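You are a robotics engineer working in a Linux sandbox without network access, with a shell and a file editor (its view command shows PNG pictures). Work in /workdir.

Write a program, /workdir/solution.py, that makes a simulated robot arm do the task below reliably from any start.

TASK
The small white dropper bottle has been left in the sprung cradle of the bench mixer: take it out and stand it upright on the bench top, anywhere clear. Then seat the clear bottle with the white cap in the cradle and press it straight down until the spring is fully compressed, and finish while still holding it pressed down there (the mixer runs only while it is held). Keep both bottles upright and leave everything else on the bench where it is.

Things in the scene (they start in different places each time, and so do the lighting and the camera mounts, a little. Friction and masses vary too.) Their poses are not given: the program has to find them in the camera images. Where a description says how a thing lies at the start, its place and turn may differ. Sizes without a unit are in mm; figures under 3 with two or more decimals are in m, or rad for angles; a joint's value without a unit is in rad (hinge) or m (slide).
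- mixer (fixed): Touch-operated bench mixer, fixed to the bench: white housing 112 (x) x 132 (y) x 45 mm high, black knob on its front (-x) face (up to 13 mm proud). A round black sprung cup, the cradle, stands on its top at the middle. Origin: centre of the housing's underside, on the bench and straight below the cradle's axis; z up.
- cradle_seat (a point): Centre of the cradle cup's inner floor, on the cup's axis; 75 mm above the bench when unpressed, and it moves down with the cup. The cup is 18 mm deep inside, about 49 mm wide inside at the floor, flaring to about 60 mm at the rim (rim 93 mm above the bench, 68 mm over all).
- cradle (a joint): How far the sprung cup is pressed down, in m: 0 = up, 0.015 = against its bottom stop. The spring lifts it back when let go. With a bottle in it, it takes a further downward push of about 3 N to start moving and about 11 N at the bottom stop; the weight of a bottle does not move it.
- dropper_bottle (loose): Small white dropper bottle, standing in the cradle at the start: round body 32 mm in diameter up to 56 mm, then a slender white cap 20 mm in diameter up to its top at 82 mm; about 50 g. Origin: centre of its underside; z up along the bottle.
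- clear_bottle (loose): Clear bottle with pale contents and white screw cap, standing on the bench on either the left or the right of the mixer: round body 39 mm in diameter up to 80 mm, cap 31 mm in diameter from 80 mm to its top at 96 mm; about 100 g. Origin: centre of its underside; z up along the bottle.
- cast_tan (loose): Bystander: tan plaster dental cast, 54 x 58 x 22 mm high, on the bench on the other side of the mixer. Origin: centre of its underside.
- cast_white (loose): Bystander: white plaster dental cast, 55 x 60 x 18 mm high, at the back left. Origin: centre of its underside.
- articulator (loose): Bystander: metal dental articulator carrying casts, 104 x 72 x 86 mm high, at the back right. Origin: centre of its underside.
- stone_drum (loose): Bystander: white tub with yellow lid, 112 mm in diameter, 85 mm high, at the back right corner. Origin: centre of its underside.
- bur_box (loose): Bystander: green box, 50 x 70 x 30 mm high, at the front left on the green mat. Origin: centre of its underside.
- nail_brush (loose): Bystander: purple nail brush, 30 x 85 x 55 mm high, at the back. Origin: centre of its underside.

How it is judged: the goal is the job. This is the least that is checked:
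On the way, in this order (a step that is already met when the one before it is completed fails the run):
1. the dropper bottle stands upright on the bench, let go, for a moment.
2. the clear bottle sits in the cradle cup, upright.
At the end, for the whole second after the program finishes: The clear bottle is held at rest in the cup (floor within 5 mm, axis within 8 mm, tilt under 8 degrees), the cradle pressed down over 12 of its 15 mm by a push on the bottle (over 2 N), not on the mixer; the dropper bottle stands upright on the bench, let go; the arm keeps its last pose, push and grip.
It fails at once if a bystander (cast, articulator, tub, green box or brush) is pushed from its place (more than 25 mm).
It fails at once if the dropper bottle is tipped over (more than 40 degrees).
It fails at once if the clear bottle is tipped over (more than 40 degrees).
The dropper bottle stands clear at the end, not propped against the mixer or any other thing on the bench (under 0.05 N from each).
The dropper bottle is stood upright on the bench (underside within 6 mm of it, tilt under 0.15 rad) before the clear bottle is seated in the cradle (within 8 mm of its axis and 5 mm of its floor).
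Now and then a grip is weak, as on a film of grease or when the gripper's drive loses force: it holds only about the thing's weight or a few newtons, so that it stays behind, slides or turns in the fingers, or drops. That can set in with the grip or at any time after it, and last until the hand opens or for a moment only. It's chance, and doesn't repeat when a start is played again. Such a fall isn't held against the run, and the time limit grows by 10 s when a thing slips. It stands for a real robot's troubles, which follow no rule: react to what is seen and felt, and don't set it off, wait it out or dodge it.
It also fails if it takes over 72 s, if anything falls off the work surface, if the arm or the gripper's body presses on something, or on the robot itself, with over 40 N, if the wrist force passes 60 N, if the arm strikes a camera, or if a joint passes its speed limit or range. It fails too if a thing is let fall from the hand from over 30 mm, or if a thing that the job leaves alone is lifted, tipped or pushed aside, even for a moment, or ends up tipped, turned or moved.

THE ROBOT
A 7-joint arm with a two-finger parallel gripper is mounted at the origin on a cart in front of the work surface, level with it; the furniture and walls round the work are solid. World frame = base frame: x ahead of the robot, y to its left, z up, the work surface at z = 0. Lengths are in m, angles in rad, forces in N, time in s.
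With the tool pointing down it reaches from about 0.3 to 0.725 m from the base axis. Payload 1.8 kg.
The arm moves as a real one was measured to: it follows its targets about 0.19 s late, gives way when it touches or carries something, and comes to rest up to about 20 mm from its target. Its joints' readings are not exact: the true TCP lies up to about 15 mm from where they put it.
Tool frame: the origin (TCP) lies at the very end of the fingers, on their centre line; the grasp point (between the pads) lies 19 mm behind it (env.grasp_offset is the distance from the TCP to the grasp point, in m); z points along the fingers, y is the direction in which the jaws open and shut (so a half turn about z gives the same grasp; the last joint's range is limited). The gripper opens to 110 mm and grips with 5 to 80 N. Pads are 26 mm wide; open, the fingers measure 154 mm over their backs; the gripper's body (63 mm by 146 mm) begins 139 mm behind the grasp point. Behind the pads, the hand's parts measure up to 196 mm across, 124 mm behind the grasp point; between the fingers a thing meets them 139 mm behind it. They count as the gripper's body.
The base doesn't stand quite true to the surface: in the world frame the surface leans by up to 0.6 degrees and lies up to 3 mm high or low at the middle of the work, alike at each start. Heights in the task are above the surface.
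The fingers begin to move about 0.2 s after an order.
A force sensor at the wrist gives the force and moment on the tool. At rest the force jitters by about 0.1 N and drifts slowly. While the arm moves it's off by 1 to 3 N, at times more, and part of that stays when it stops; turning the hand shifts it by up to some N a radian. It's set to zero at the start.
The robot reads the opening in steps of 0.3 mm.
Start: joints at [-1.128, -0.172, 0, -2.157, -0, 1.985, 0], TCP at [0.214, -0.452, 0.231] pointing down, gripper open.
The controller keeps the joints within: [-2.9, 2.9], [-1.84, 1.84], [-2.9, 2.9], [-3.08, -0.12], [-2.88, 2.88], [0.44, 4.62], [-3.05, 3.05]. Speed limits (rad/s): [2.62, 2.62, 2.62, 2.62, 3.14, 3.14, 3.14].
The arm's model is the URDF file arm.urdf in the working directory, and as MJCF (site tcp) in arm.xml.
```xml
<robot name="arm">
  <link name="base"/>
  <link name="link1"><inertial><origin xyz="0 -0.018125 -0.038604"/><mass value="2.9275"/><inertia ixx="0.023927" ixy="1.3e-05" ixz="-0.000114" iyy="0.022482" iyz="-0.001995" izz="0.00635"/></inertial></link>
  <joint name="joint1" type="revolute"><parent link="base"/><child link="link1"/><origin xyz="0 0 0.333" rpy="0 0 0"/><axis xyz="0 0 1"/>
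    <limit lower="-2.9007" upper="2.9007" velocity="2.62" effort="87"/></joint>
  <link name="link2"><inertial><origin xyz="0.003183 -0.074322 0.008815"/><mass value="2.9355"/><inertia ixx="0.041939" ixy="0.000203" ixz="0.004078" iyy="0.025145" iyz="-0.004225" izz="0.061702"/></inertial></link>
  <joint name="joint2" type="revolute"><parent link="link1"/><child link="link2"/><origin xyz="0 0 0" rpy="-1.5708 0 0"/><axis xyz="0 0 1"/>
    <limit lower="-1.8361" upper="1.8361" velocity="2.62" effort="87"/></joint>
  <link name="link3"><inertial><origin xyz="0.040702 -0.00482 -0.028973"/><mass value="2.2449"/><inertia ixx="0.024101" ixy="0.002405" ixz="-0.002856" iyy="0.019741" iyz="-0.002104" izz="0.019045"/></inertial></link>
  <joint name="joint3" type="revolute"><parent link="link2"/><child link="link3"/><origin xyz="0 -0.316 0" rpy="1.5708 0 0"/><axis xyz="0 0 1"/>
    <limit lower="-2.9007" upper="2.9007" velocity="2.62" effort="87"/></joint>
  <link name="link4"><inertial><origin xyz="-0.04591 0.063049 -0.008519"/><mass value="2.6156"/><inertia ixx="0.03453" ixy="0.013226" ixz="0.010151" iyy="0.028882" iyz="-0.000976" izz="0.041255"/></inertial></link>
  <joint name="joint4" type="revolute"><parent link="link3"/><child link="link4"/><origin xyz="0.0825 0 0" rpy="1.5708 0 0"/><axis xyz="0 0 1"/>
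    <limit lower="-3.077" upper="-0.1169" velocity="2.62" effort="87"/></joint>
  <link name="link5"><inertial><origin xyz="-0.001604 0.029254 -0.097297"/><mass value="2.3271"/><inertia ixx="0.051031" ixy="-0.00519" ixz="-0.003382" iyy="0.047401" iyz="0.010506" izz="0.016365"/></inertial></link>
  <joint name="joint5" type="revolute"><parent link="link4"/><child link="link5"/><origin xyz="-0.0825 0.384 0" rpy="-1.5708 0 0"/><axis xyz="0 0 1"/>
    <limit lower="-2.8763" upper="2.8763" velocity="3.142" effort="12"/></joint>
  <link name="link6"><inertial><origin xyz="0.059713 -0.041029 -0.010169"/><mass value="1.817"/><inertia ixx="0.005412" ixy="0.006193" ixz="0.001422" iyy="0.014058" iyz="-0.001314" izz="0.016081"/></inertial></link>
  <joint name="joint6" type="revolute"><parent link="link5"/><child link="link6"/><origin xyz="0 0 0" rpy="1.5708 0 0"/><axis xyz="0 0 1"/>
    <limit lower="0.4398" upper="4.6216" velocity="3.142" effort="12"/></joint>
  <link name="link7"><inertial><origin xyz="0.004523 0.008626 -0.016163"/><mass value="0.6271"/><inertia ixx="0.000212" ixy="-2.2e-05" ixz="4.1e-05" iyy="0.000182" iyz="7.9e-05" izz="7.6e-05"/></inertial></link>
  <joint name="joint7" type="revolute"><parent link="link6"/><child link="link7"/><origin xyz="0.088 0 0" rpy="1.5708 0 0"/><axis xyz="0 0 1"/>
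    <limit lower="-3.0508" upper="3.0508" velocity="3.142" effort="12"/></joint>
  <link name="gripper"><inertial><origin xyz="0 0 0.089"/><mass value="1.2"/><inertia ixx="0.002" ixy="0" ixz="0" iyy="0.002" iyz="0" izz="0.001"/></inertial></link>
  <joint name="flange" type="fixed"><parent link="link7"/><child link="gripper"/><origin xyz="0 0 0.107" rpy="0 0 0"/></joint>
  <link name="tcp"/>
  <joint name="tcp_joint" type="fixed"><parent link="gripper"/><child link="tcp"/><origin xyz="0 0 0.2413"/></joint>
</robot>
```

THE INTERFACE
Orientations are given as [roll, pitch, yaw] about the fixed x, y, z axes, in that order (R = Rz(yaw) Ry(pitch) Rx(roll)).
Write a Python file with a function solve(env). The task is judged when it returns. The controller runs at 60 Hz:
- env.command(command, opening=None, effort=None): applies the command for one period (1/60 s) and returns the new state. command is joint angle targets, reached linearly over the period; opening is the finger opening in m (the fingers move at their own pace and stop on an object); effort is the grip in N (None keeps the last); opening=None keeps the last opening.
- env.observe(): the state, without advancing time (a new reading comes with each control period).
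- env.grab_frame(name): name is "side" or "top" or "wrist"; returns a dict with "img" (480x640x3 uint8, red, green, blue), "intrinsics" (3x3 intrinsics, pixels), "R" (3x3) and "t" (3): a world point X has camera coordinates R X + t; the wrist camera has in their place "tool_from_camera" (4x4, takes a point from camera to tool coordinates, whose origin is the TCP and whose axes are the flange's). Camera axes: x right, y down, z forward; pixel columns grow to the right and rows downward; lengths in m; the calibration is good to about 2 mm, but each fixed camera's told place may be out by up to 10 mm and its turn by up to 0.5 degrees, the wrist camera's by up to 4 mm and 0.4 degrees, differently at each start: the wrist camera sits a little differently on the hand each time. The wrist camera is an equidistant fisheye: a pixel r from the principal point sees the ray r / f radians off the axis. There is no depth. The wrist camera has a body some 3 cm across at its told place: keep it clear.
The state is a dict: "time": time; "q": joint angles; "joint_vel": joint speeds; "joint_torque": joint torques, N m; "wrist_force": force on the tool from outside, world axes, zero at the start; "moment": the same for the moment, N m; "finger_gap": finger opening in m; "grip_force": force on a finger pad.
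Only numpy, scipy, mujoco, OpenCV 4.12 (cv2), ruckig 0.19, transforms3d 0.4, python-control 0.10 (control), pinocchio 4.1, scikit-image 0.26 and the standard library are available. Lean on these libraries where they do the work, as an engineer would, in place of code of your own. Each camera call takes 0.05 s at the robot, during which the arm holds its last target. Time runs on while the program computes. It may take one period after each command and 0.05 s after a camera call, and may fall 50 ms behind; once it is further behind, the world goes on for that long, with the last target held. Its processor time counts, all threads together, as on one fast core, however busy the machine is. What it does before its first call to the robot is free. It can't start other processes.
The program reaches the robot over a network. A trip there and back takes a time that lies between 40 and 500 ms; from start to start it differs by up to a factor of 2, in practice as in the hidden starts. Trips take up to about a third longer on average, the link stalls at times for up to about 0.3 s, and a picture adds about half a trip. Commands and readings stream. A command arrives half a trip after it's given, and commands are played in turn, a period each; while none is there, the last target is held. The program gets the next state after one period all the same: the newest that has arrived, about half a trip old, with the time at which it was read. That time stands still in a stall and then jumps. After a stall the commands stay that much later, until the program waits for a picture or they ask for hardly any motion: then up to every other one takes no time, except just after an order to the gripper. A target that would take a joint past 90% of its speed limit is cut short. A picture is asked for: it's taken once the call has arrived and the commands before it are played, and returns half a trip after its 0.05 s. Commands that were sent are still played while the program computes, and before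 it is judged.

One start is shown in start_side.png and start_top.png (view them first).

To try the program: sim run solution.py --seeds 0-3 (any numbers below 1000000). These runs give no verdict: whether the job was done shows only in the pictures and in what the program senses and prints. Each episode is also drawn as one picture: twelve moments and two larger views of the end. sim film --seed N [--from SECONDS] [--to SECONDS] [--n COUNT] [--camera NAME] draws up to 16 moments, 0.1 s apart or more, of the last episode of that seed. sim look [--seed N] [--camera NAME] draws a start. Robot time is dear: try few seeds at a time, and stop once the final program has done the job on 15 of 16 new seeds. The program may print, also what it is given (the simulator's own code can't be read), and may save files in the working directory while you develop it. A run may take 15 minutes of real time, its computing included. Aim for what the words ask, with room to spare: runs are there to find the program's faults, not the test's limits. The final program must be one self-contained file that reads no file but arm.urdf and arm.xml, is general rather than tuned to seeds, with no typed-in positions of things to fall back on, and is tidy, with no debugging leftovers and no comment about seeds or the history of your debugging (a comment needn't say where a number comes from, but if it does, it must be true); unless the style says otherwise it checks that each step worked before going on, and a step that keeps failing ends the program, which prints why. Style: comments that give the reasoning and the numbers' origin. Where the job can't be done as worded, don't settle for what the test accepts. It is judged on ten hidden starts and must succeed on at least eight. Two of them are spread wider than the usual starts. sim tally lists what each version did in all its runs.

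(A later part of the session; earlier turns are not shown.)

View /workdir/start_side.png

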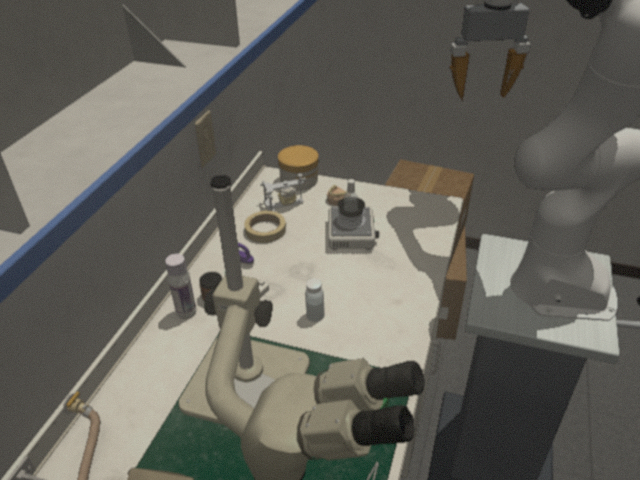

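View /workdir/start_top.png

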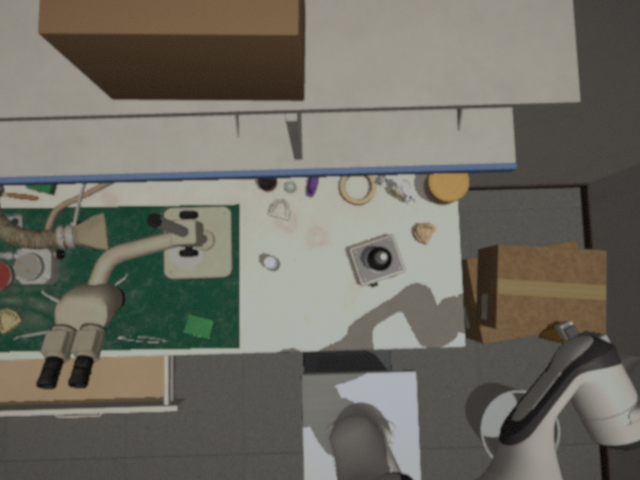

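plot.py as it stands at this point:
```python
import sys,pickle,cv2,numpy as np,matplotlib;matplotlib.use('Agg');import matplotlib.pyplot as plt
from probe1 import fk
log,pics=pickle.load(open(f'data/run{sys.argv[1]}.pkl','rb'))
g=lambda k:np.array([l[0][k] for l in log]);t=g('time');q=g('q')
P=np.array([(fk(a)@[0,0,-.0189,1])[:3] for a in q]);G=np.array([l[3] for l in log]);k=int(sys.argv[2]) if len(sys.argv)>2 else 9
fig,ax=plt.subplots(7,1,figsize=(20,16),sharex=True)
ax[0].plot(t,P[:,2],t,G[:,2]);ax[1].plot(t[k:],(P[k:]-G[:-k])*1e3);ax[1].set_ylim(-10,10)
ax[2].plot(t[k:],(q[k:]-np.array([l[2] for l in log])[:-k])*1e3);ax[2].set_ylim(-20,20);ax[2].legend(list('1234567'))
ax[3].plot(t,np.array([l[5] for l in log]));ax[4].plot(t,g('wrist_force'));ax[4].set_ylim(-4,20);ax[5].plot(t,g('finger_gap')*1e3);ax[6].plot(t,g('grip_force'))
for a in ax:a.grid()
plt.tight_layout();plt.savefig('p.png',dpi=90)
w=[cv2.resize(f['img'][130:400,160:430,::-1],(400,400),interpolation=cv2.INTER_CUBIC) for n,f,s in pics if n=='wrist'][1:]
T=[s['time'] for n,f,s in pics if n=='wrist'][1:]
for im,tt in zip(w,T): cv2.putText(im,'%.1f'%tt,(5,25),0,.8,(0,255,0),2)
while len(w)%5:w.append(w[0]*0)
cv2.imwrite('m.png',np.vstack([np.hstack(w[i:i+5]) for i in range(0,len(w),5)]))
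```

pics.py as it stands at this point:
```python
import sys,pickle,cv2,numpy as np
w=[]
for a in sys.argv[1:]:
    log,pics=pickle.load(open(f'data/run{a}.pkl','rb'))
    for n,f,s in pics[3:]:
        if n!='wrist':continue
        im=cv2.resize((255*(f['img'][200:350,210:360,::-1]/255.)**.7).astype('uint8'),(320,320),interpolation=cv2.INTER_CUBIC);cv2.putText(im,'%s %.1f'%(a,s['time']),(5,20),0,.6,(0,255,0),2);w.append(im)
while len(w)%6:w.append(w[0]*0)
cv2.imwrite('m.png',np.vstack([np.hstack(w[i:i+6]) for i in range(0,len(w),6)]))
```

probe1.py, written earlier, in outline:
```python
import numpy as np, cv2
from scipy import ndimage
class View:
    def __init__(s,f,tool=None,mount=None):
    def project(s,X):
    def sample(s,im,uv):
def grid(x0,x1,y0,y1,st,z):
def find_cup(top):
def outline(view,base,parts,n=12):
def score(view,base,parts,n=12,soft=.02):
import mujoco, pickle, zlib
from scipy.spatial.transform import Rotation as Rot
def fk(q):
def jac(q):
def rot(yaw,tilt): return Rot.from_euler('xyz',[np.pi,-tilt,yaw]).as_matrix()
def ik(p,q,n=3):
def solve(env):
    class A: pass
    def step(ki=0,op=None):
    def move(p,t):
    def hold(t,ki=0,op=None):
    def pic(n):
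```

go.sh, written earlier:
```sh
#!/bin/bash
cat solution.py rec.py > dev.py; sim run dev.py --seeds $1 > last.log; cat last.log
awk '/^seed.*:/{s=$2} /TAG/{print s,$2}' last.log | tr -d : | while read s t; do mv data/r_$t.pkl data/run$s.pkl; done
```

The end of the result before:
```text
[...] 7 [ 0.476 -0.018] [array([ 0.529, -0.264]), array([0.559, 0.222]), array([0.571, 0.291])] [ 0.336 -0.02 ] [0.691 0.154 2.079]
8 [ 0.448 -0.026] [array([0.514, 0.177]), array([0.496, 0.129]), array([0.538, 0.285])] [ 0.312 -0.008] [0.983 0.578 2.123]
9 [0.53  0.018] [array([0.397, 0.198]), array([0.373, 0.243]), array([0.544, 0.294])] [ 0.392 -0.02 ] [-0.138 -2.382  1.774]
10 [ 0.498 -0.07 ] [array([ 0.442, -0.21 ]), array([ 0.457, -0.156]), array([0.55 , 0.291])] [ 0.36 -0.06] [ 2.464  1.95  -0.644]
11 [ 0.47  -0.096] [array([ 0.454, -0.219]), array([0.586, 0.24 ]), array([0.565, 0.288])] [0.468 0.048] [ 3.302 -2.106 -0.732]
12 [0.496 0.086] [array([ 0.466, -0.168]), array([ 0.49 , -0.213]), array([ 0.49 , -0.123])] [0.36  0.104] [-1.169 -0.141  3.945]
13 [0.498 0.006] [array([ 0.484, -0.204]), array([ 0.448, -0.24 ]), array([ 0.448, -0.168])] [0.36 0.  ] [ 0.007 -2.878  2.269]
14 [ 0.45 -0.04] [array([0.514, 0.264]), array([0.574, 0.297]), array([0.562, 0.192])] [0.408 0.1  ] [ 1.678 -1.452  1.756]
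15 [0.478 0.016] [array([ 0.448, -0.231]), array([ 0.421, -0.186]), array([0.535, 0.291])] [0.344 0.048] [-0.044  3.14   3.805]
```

```bash
cd /workdir; ./go.sh 5-8
```

```text
seed 5: ran (30.88 s, 0.55 s of it while the program computed)
  peaks (forces smoothed over 0.04 s; joint_speed as a share of its limit): {'wrist_N': 15.33, 'joint_speed': 0.37}
  printed:
    [ 3.0 s] DBG rim [ 0.4931 -0.0653  0.0898] 0.96
    [ 4.9 s] DBG rim [ 0.4918 -0.0637  0.0923] 0.98
    [ 4.9 s] DBG wander [-0.017   0.0211  0.0325] cup [ 0.4911 -0.0628  0.0923]
    [ 5.7 s] DBG see dropp [ 0.4911 -0.0628  0.1563] [ 0.4898 -0.0639  0.1565] 0.97 at [ 0.491  -0.0617  0.1265]
    [ 6.4 s] DBG see dropp [ 0.4898 -0.0639  0.1565] [ 0.4905 -0.0604  0.1566] 0.87 at [ 0.4911 -0.0618  0.1265]
    [ 6.4 s] DBG grip 0.0310 30.0
    [ 7.4 s] DBG firm 0.1px 0.88 width 0.0310 30.0
    [10.8 s] DBG firm 0.4px 0.79 width 0.0310 30.0
    [12.4 s] DBG put down 0.048449259984702564 expected 0.0513
    [14.4 s] DBG see dropp [ 0.3577 -0.0338  0.0813] [ 0.36   -0.0347  0.0813] 0.71 at [ 0.3589 -0.0337  0.1374]
    [14.4 s] the dropper bottle stands on the bench
    [16.6 s] DBG see clear [0.4721 0.2572 0.0953] [0.4707 0.264  0.0952] 0.84 at [0.4721 0.256  0.1506]
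    [18.6 s] DBG see clear [0.4707 0.264  0.0952] [0.4706 0.2643 0.0952] 0.97 at [0.4704 0.2626 0.0624]
    [19.3 s] DBG see clear [0.4706 0.2643 0.0952] [0.4714 0.2628 0.0952] 0.85 at [0.4705 0.2626 0.0623]
    [19.3 s] DBG grip 0.0395 50.0
    [20.3 s] DBG firm 0.1px 0.83 width 0.0395 50.0
    [24.0 s] DBG firm 0.3px 0.81 width 0.0395 50.0
    [24.0 s] DBG rim past [-0.0555 -0.0539 -0.0369] 0.44
    [24.0 s] DBG seat hang [ 0.001   0.0012 -0.0632] goal [ 0.49   -0.064   0.1735] at [ 0.4905 -0.0649  0.1736]
    [26.0 s] DBG contact 0.13798846180520083 expected 0.1375 at [ 0.491  -0.0651  0.1376]
    [29.3 s] DBG rim past [-0.2456  0.1167  0.0144] 0.52
    [29.3 s] DBG firm 0.2px 0.83 width 0.0395 50.0
    [29.5 s] holding the clear bottle pressed down: 16.9 N, 15.1 mm of travel, 1.3 mm off the cup's axis
    TAG cd272a65
seed 6: ran (36.7 s, 0.41 s of it while the program computed)
  peaks (forces smoothed over 0.04 s; joint_speed as a share of its limit): {'wrist_N': 15.05, 'joint_speed': 0.37}
  printed:
    [ 3.2 s] DBG rim [0.5313 0.0313 0.0896] 0.98
    [ 5.1 s] DBG rim [0.5301 0.0323 0.0929] 0.98
    [ 5.1 s] DBG wander [-0.0158  0.0131  0.0419] cup [0.5295 0.0328 0.0929]
    [ 5.9 s] DBG see dropp [0.5295 0.0328 0.1569] [0.5267 0.0324 0.1571] 0.98 at [0.5291 0.0333 0.1272]
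    [ 7.3 s] DBG see dropp [0.5267 0.0324 0.1571] [0.5267 0.0346 0.1573] 0.66 at [0.527  0.0329 0.1267]
    [ 7.3 s] DBG grip 0.0310 30.0
    [ 8.3 s] DBG firm 0.1px 0.63 width 0.0310 30.0
    [11.6 s] DBG firm 0.5px 0.89 width 0.0310 30.0
    [13.4 s] DBG put down 0.04860407421645538 expected 0.0513
    [15.9 s] DBG see dropp [0.3917 0.0401 0.0819] [0.3959 0.0405 0.0818] 0.85 at [0.3925 0.0403 0.1382]
    [15.9 s] the dropper bottle stands on the bench
    [18.0 s] DBG see clear [ 0.5005 -0.2592  0.0959] [ 0.4983 -0.2652  0.0959] 0.89 at [ 0.4996 -0.2592  0.1515]
    [20.0 s] DBG see clear [ 0.4983 -0.2652  0.0959] [ 0.4979 -0.2643  0.0964] 0.93 at [ 0.4972 -0.265   0.0632]
    [20.9 s] DBG see clear [ 0.4979 -0.2643  0.0964] [ 0.4978 -0.2652  0.0969] 0.78 at [ 0.4972 -0.2649  0.0631]
    [20.9 s] DBG grip 0.0372 5.8
    [20.9 s] the grip on the clear bottle is weak; trying again
    [22.6 s] DBG see clear [ 0.4983 -0.2652  0.0959] [ 0.4978 -0.2654  0.096 ] 0.93 at [ 0.4989 -0.2656  0.1509]
    [24.5 s] DBG see clear [ 0.4978 -0.2654  0.096 ] [ 0.4977 -0.2648  0.0965] 0.90 at [ 0.4967 -0.2651  0.0633]
    [25.2 s] DBG see clear [ 0.4977 -0.2648  0.0965] [ 0.4976 -0.2655  0.0969] 0.84 at [ 0.4967 -0.2651  0.0632]
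    [25.2 s] DBG grip 0.0378 50.0
    [26.3 s] DBG firm 0.2px 0.79 width 0.0378 50.0
    [29.8 s] DBG firm 0.0px 0.84 width 0.0378 50.0
    [29.8 s] DBG rim past [-0.1171 -0.0102  0.0331] 0.48
    [29.8 s] DBG seat hang [ 0.0008  0.001  -0.0622] goal [0.5285 0.0319 0.1731] at [0.5277 0.0324 0.1726]
    [31.9 s] DBG contact 0.13681671559299116 expected 0.1371 at [0.528  0.0324 0.1362]
    [35.1 s] DBG rim past [-0.3744  0.1767  0.0262] 0.51
    [35.1 s] DBG firm 0.1px 0.80 width 0.0378 50.0
    [35.3 s] holding the clear bottle pressed down: 16.7 N, 15.0 mm of travel, 1.1 mm off the cup's axis
    TAG 2dfaace3
seed 7: ran (20.4 s, 0.67 s of it while the program computed)
  peaks (forces smoothed over 0.04 s; joint_speed as a share of its limit): {'wrist_N': 3.58, 'joint_speed': 0.39}
  printed:
    [ 3.1 s] DBG rim [ 0.4821 -0.022   0.09  ] 0.94
    [ 5.0 s] DBG rim [ 0.4812 -0.0206  0.0931] 0.89
    [ 5.0 s] DBG wander [-0.0113  0.0187  0.0403] cup [ 0.4807 -0.0198  0.0931]
    [ 5.8 s] DBG see dropp [ 0.4807 -0.0198  0.1571] [ 0.4772 -0.0158  0.1571] 0.98 at [ 0.4806 -0.0195  0.1273]
    [ 7.3 s] DBG see dropp [ 0.4772 -0.0158  0.1571] [ 0.4773 -0.0139  0.1571] 0.65 at [ 0.4775 -0.0158  0.1269]
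    [ 7.3 s] DBG grip 0.0310 30.0
    [ 8.3 s] DBG firm 0.3px 0.66 width 0.0310 30.0
    [12.0 s] DBG firm 0.4px 0.69 width 0.0310 30.0
    [14.1 s] DBG put down None expected 0.0519
    [16.0 s] DBG see dropp [ 0.341  -0.0226  0.0821] [ 0.3584 -0.0293  0.0821] 0.08 at [ 0.3409 -0.0235  0.1366]
    [16.0 s] the dropper bottle isn't to be seen standing where it was put; trying again
    [16.4 s] DBG see dropp [ 0.341  -0.0226  0.0821] [ 0.3578 -0.0299  0.0821] 0.10 at [ 0.3411 -0.0235  0.1374]
    [18.7 s] DBG again [(array([ 0.4731, -0.0218,  0.1571]), np.float64(0.2909497308167961)), (array([ 0.3748, -0.0341,  0.0821]), np.float64(0.3731772611325405))]
    Stopped: the dropper bottle has fallen over or out of sight.
    TAG d2160bb9
seed 8: ran (22.74 s, 0.82 s of it while the program computed)
  peaks (forces smoothed over 0.04 s; joint_speed as a share of its limit): {'wrist_N': 4.75, 'joint_speed': 0.37}
  printed:
    [ 3.4 s] DBG rim [ 0.4596 -0.0238  0.0892] 0.93
    [ 5.2 s] DBG rim [ 0.4586 -0.0218  0.0919] 0.96
    [ 5.2 s] DBG wander [-0.0134  0.0249  0.0339] cup [ 0.458  -0.0208  0.0919]
    [ 6.1 s] DBG see dropp [ 0.458  -0.0208  0.1559] [ 0.4535 -0.0222  0.156 ] 0.98 at [ 0.458  -0.0204  0.126 ]
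    [ 7.5 s] DBG see dropp [ 0.4535 -0.0222  0.156 ] [ 0.4536 -0.0219  0.1562] 0.86 at [ 0.4538 -0.0225  0.1258]
    [ 7.5 s] DBG grip 0.0310 30.0
    [ 8.5 s] DBG firm 0.3px 0.81 width 0.0310 30.0
    [12.1 s] DBG firm 0.3px 0.51 width 0.0310 30.0
    [14.4 s] DBG put down None expected 0.0502
    [18.1 s] DBG see dropp [ 0.3222 -0.004   0.0809] [ 0.3264 -0.0147  0.0809] 0.08 at [ 0.3209 -0.0045  0.1352]
    [18.1 s] the dropper bottle isn't to be seen standing where it was put; trying again
    [18.5 s] DBG see dropp [ 0.3222 -0.004   0.0809] [ 0.3222 -0.0189  0.0809] 0.08 at [ 0.3209 -0.0038  0.1352]
    [21.0 s] DBG again [(array([ 0.452 , -0.021 ,  0.1559]), np.float64(0.23376138518819703)), (array([0.3561, 0.0276, 0.081 ]), np.float64(0.3252711262700064))]
    Stopped: the dropper bottle has fallen over or out of sight.
    TAG c45c01dc
seed 5 drawn, picture: /workdir/pics/film_28_5.png
seed 6 drawn, picture: /workdir/pics/film_28_6.png
seed 7 drawn, picture: /workdir/pics/film_28_7.png
seed 8 drawn, picture: /workdir/pics/film_28_8.png
4 run
```

```bash
cd /workdir; sim film --seed 7 --from 11.5 --to 16 --n 12 --camera wrist; python plot.py 7; python pics.py 7 8
```

View /workdir/p.png

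View /workdir/m.png

View /workdir/pics/film_28_7.png

```text
picture: /workdir/pics/part_0_7.png
```

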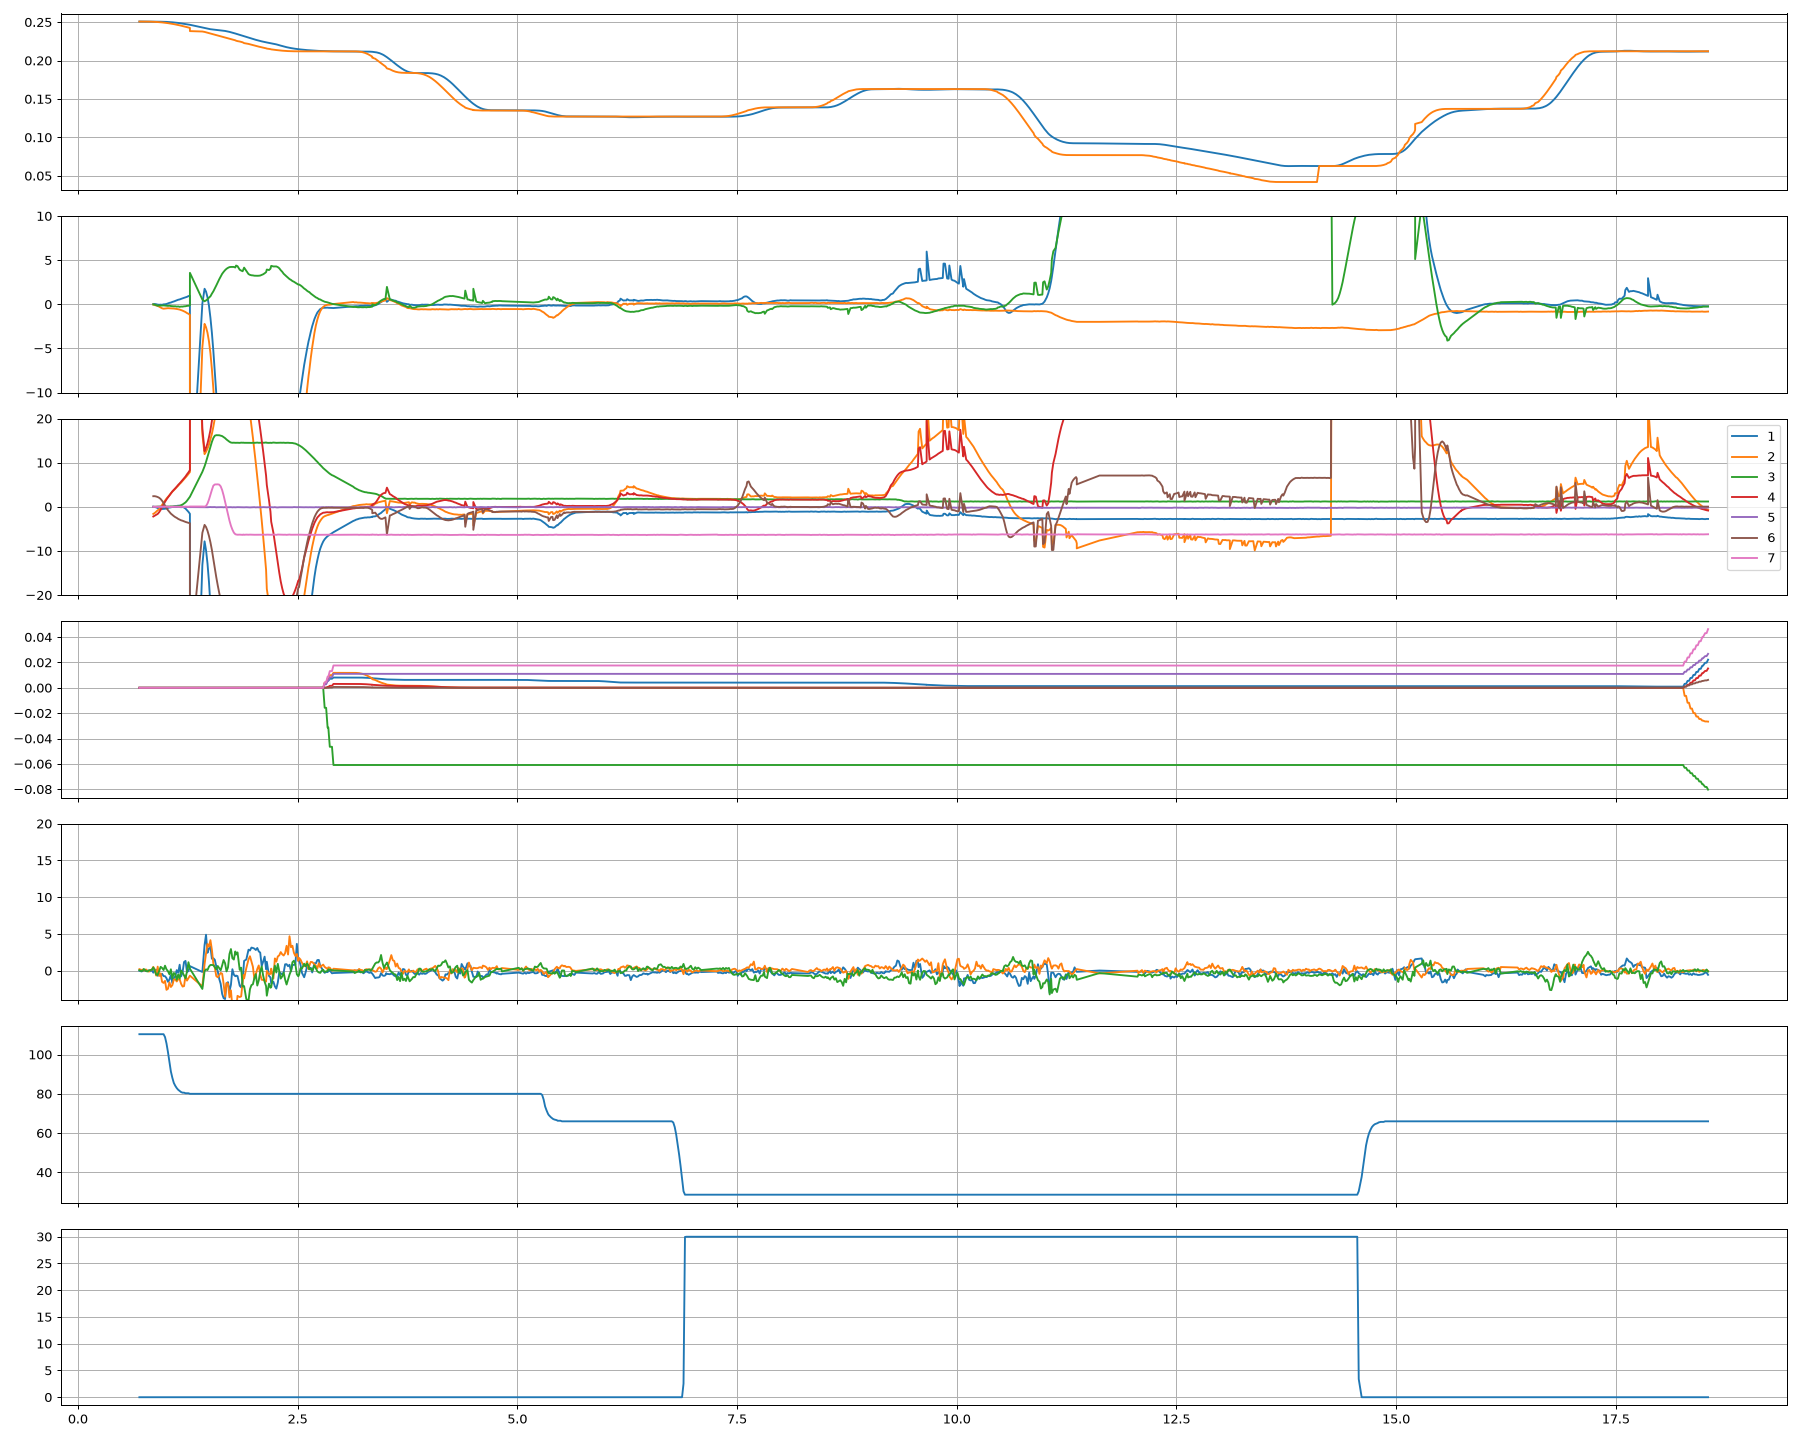

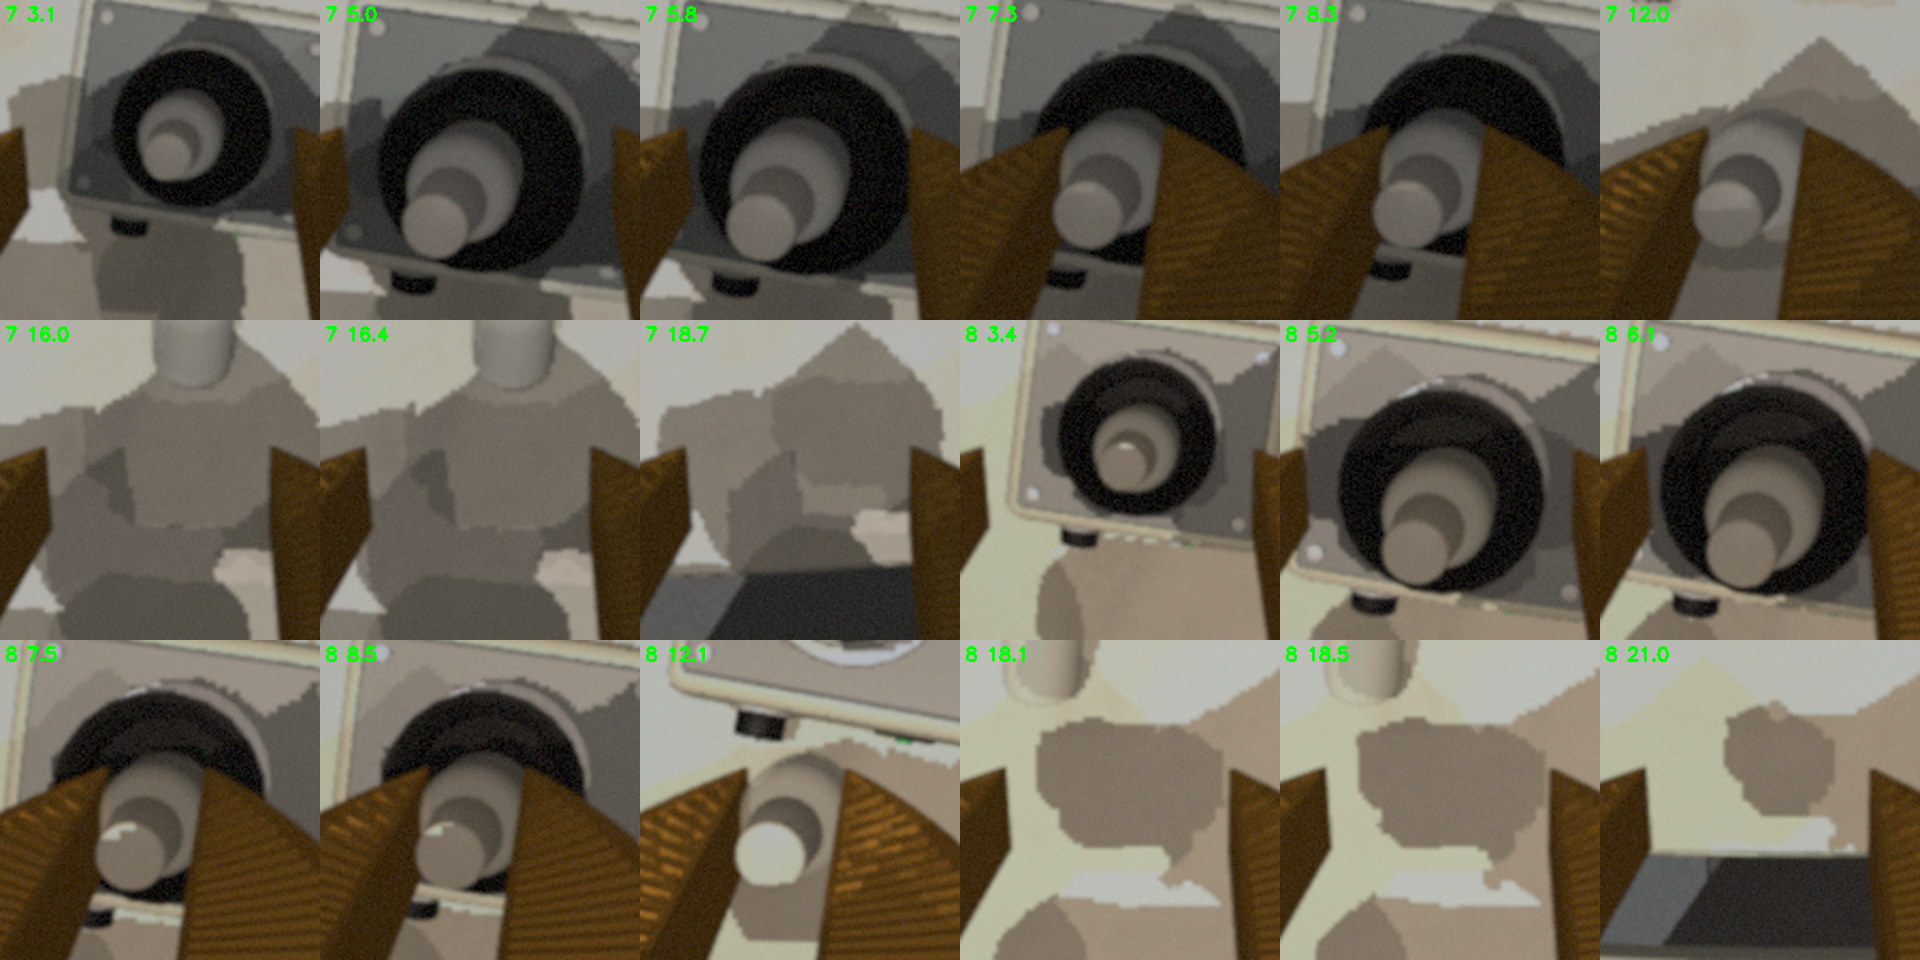

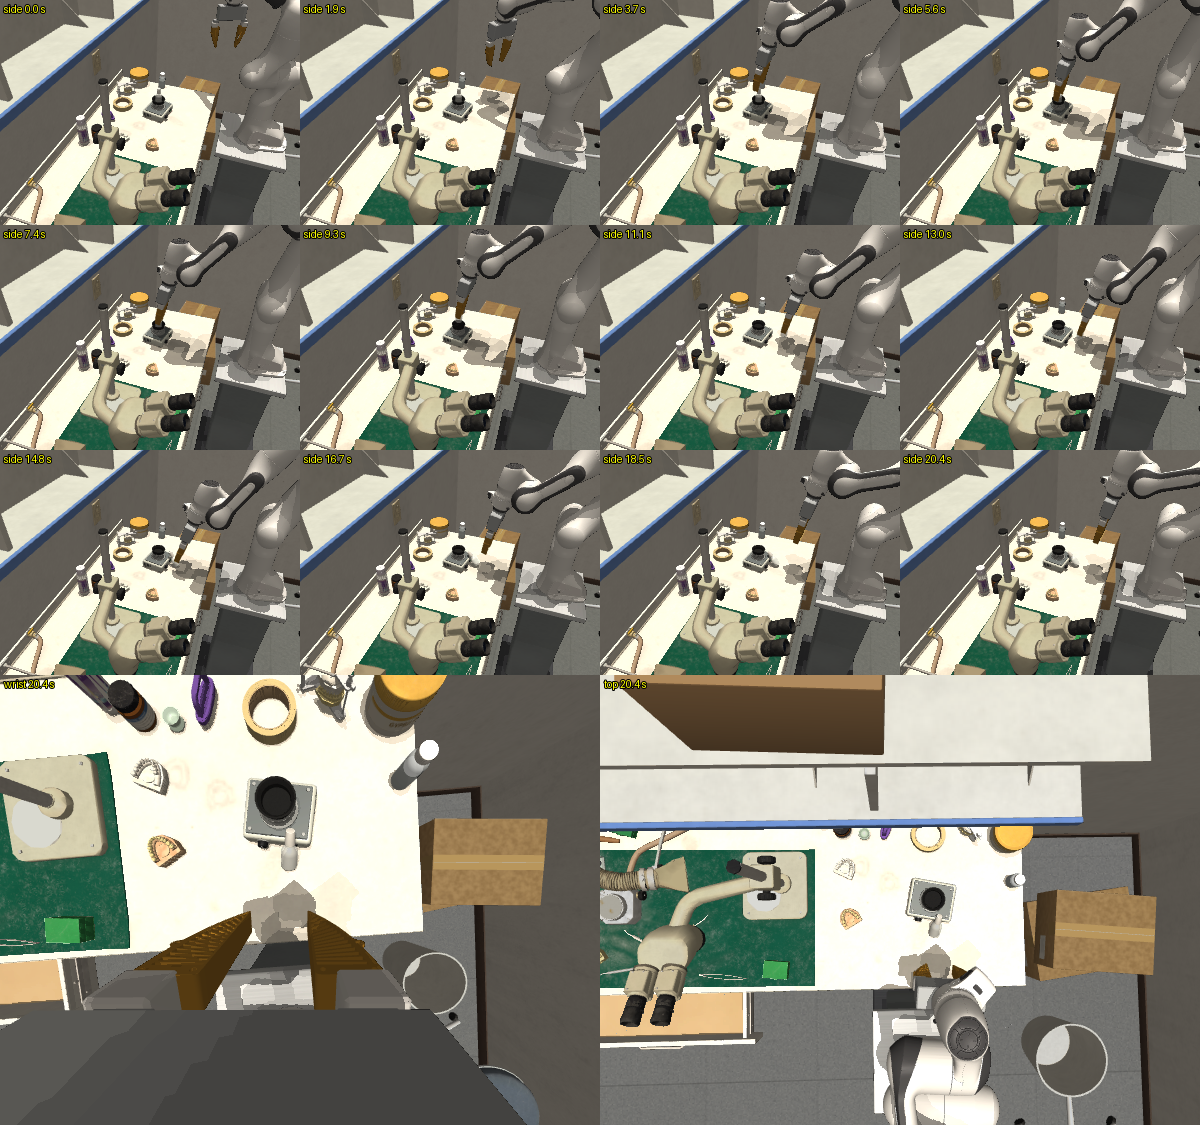

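```bash
cd /workdir; python - <<'E'
import pickle,numpy as np
np.set_printoptions(precision=3,suppress=True,linewidth=200)
for s in(7,8,5):
    log,pics=pickle.load(open(f'data/run{s}.pkl','rb'))
    print(s,'min cmd',min(l[1][3] for l in log),'ref',min(l[2][3] for l in log),'meas',min(l[0]['q'][3] for l in log))
    if s==7:
        for l in log[600:800:10]:print(round(l[0]['time'],2),l[1][3].round(3),l[2][3].round(3),l[0]['q'][3].round(3),l[0]['joint_torque'])
from probe1 import *
for tilt in(0,.1,.14,.21):
  for z in(.04,.075):
    o=[]
    for r in(.30,.32,.34,.36,.38,.40,.42,.45):
        q=np.array([0,0,0,-2.5,0,2.5,0.]);p=np.array([r+.019*np.sin(tilt),0,z-.019,0,tilt]);o.append(ik(p,q,15)[3])
    print(tilt,z,np.array(o))
E
```

```text
7 min cmd -3.1329882170553374 ref -3.113994825367628 meas -3.072081402773171
11.37 -3.114 -3.097 -3.072 [-0.635 -9.509 -0.804 21.618  0.618  3.775  0.181]
12.17 -3.112 -3.097 -3.072 [-0.647 -8.75  -0.817 21.133  0.632  3.811  0.177]
12.34 -3.116 -3.1 -3.072 [-0.644 -7.879 -0.833 20.315  0.637  3.84   0.181]
12.51 -3.118 -3.103 -3.072 [-0.654 -9.158 -0.803 20.561  0.617  3.859  0.183]
12.67 -3.121 -3.105 -3.072 [-0.644 -9.414 -0.8   20.271  0.6    3.853  0.18 ]
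12.83 -3.122 -3.107 -3.072 [-0.649 -9.742 -0.783 19.987  0.59   3.866  0.182]
13.0 -3.124 -3.109 -3.072 [ -0.654 -10.114  -0.762  19.694   0.578   3.867   0.172]
13.18 -3.126 -3.111 -3.072 [ -0.651 -10.517  -0.75   19.372   0.56    3.877   0.181]
13.34 -3.127 -3.113 -3.072 [ -0.65  -10.889  -0.737  19.049   0.565   3.885   0.173]
13.51 -3.129 -3.114 -3.072 [ -0.647 -11.268  -0.722  18.716   0.533   3.881   0.178]
13.67 -3.132 -3.114 -3.072 [ -0.645 -12.148  -0.7    18.791   0.528   3.929   0.173]
13.84 -3.131 -3.114 -3.072 [ -0.647 -12.03   -0.69   18.776   0.526   3.821   0.179]
14.01 -3.131 -3.114 -3.072 [ -0.645 -11.828  -0.697  18.637   0.514   3.828   0.176]
14.18 -3.124 -3.106 -3.072 [ -0.637 -11.839  -0.699  18.644   0.523   3.848   0.18 ]
14.34 -3.124 -3.106 -3.07 [ -0.622 -15.568  -0.702  20.203   0.54    2.424   0.166]
14.51 -3.124 -3.106 -3.066 [ -0.635 -12.218  -0.728  19.131   0.563   2.233   0.176]
14.68 -3.124 -3.106 -3.066 [ -0.635 -11.691  -0.737  18.954   0.577   2.168   0.17 ]
14.84 -3.126 -3.106 -3.066 [ -0.631 -12.045  -0.745  19.133   0.578   2.216   0.179]
15.01 -3.106 -3.098 -3.065 [ -0.616 -15.228  -0.718  21.456   0.561   2.141   0.174]
15.17 -3.063 -3.074 -3.053 [ -0.626 -12.703  -0.769  21.289   0.61    2.113   0.171]
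8 min cmd -3.193694191947545 ref -3.1745574612611143 meas -3.072198197072339
5 min cmd -3.0931836955013052 ref -3.059454409704674 meas -3.059892270867066
0 0.04 [-3.029 -2.969 -2.908 -2.847 -2.785 -2.723 -2.659 -2.563]
0 0.075 [-3.003 -2.944 -2.885 -2.826 -2.765 -2.704 -2.641 -2.546]
0.1 0.04 [-3.133 -3.072 -3.011 -2.95  -2.889 -2.827 -2.765 -2.67 ]
0.1 0.075 [-3.107 -3.049 -2.99  -2.931 -2.871 -2.81  -2.749 -2.656]
0.14 0.04 [-3.173 -3.112 -3.051 -2.99  -2.929 -2.867 -2.806 -2.712]
0.14 0.075 [-3.149 -3.091 -3.032 -2.972 -2.913 -2.852 -2.791 -2.698]
0.21 0.04 [-3.244 -3.181 -3.12  -3.058 -2.997 -2.936 -2.874 -2.781]
0.21 0.075 [-3.224 -3.164 -3.104 -3.044 -2.984 -2.924 -2.863 -2.771]
```

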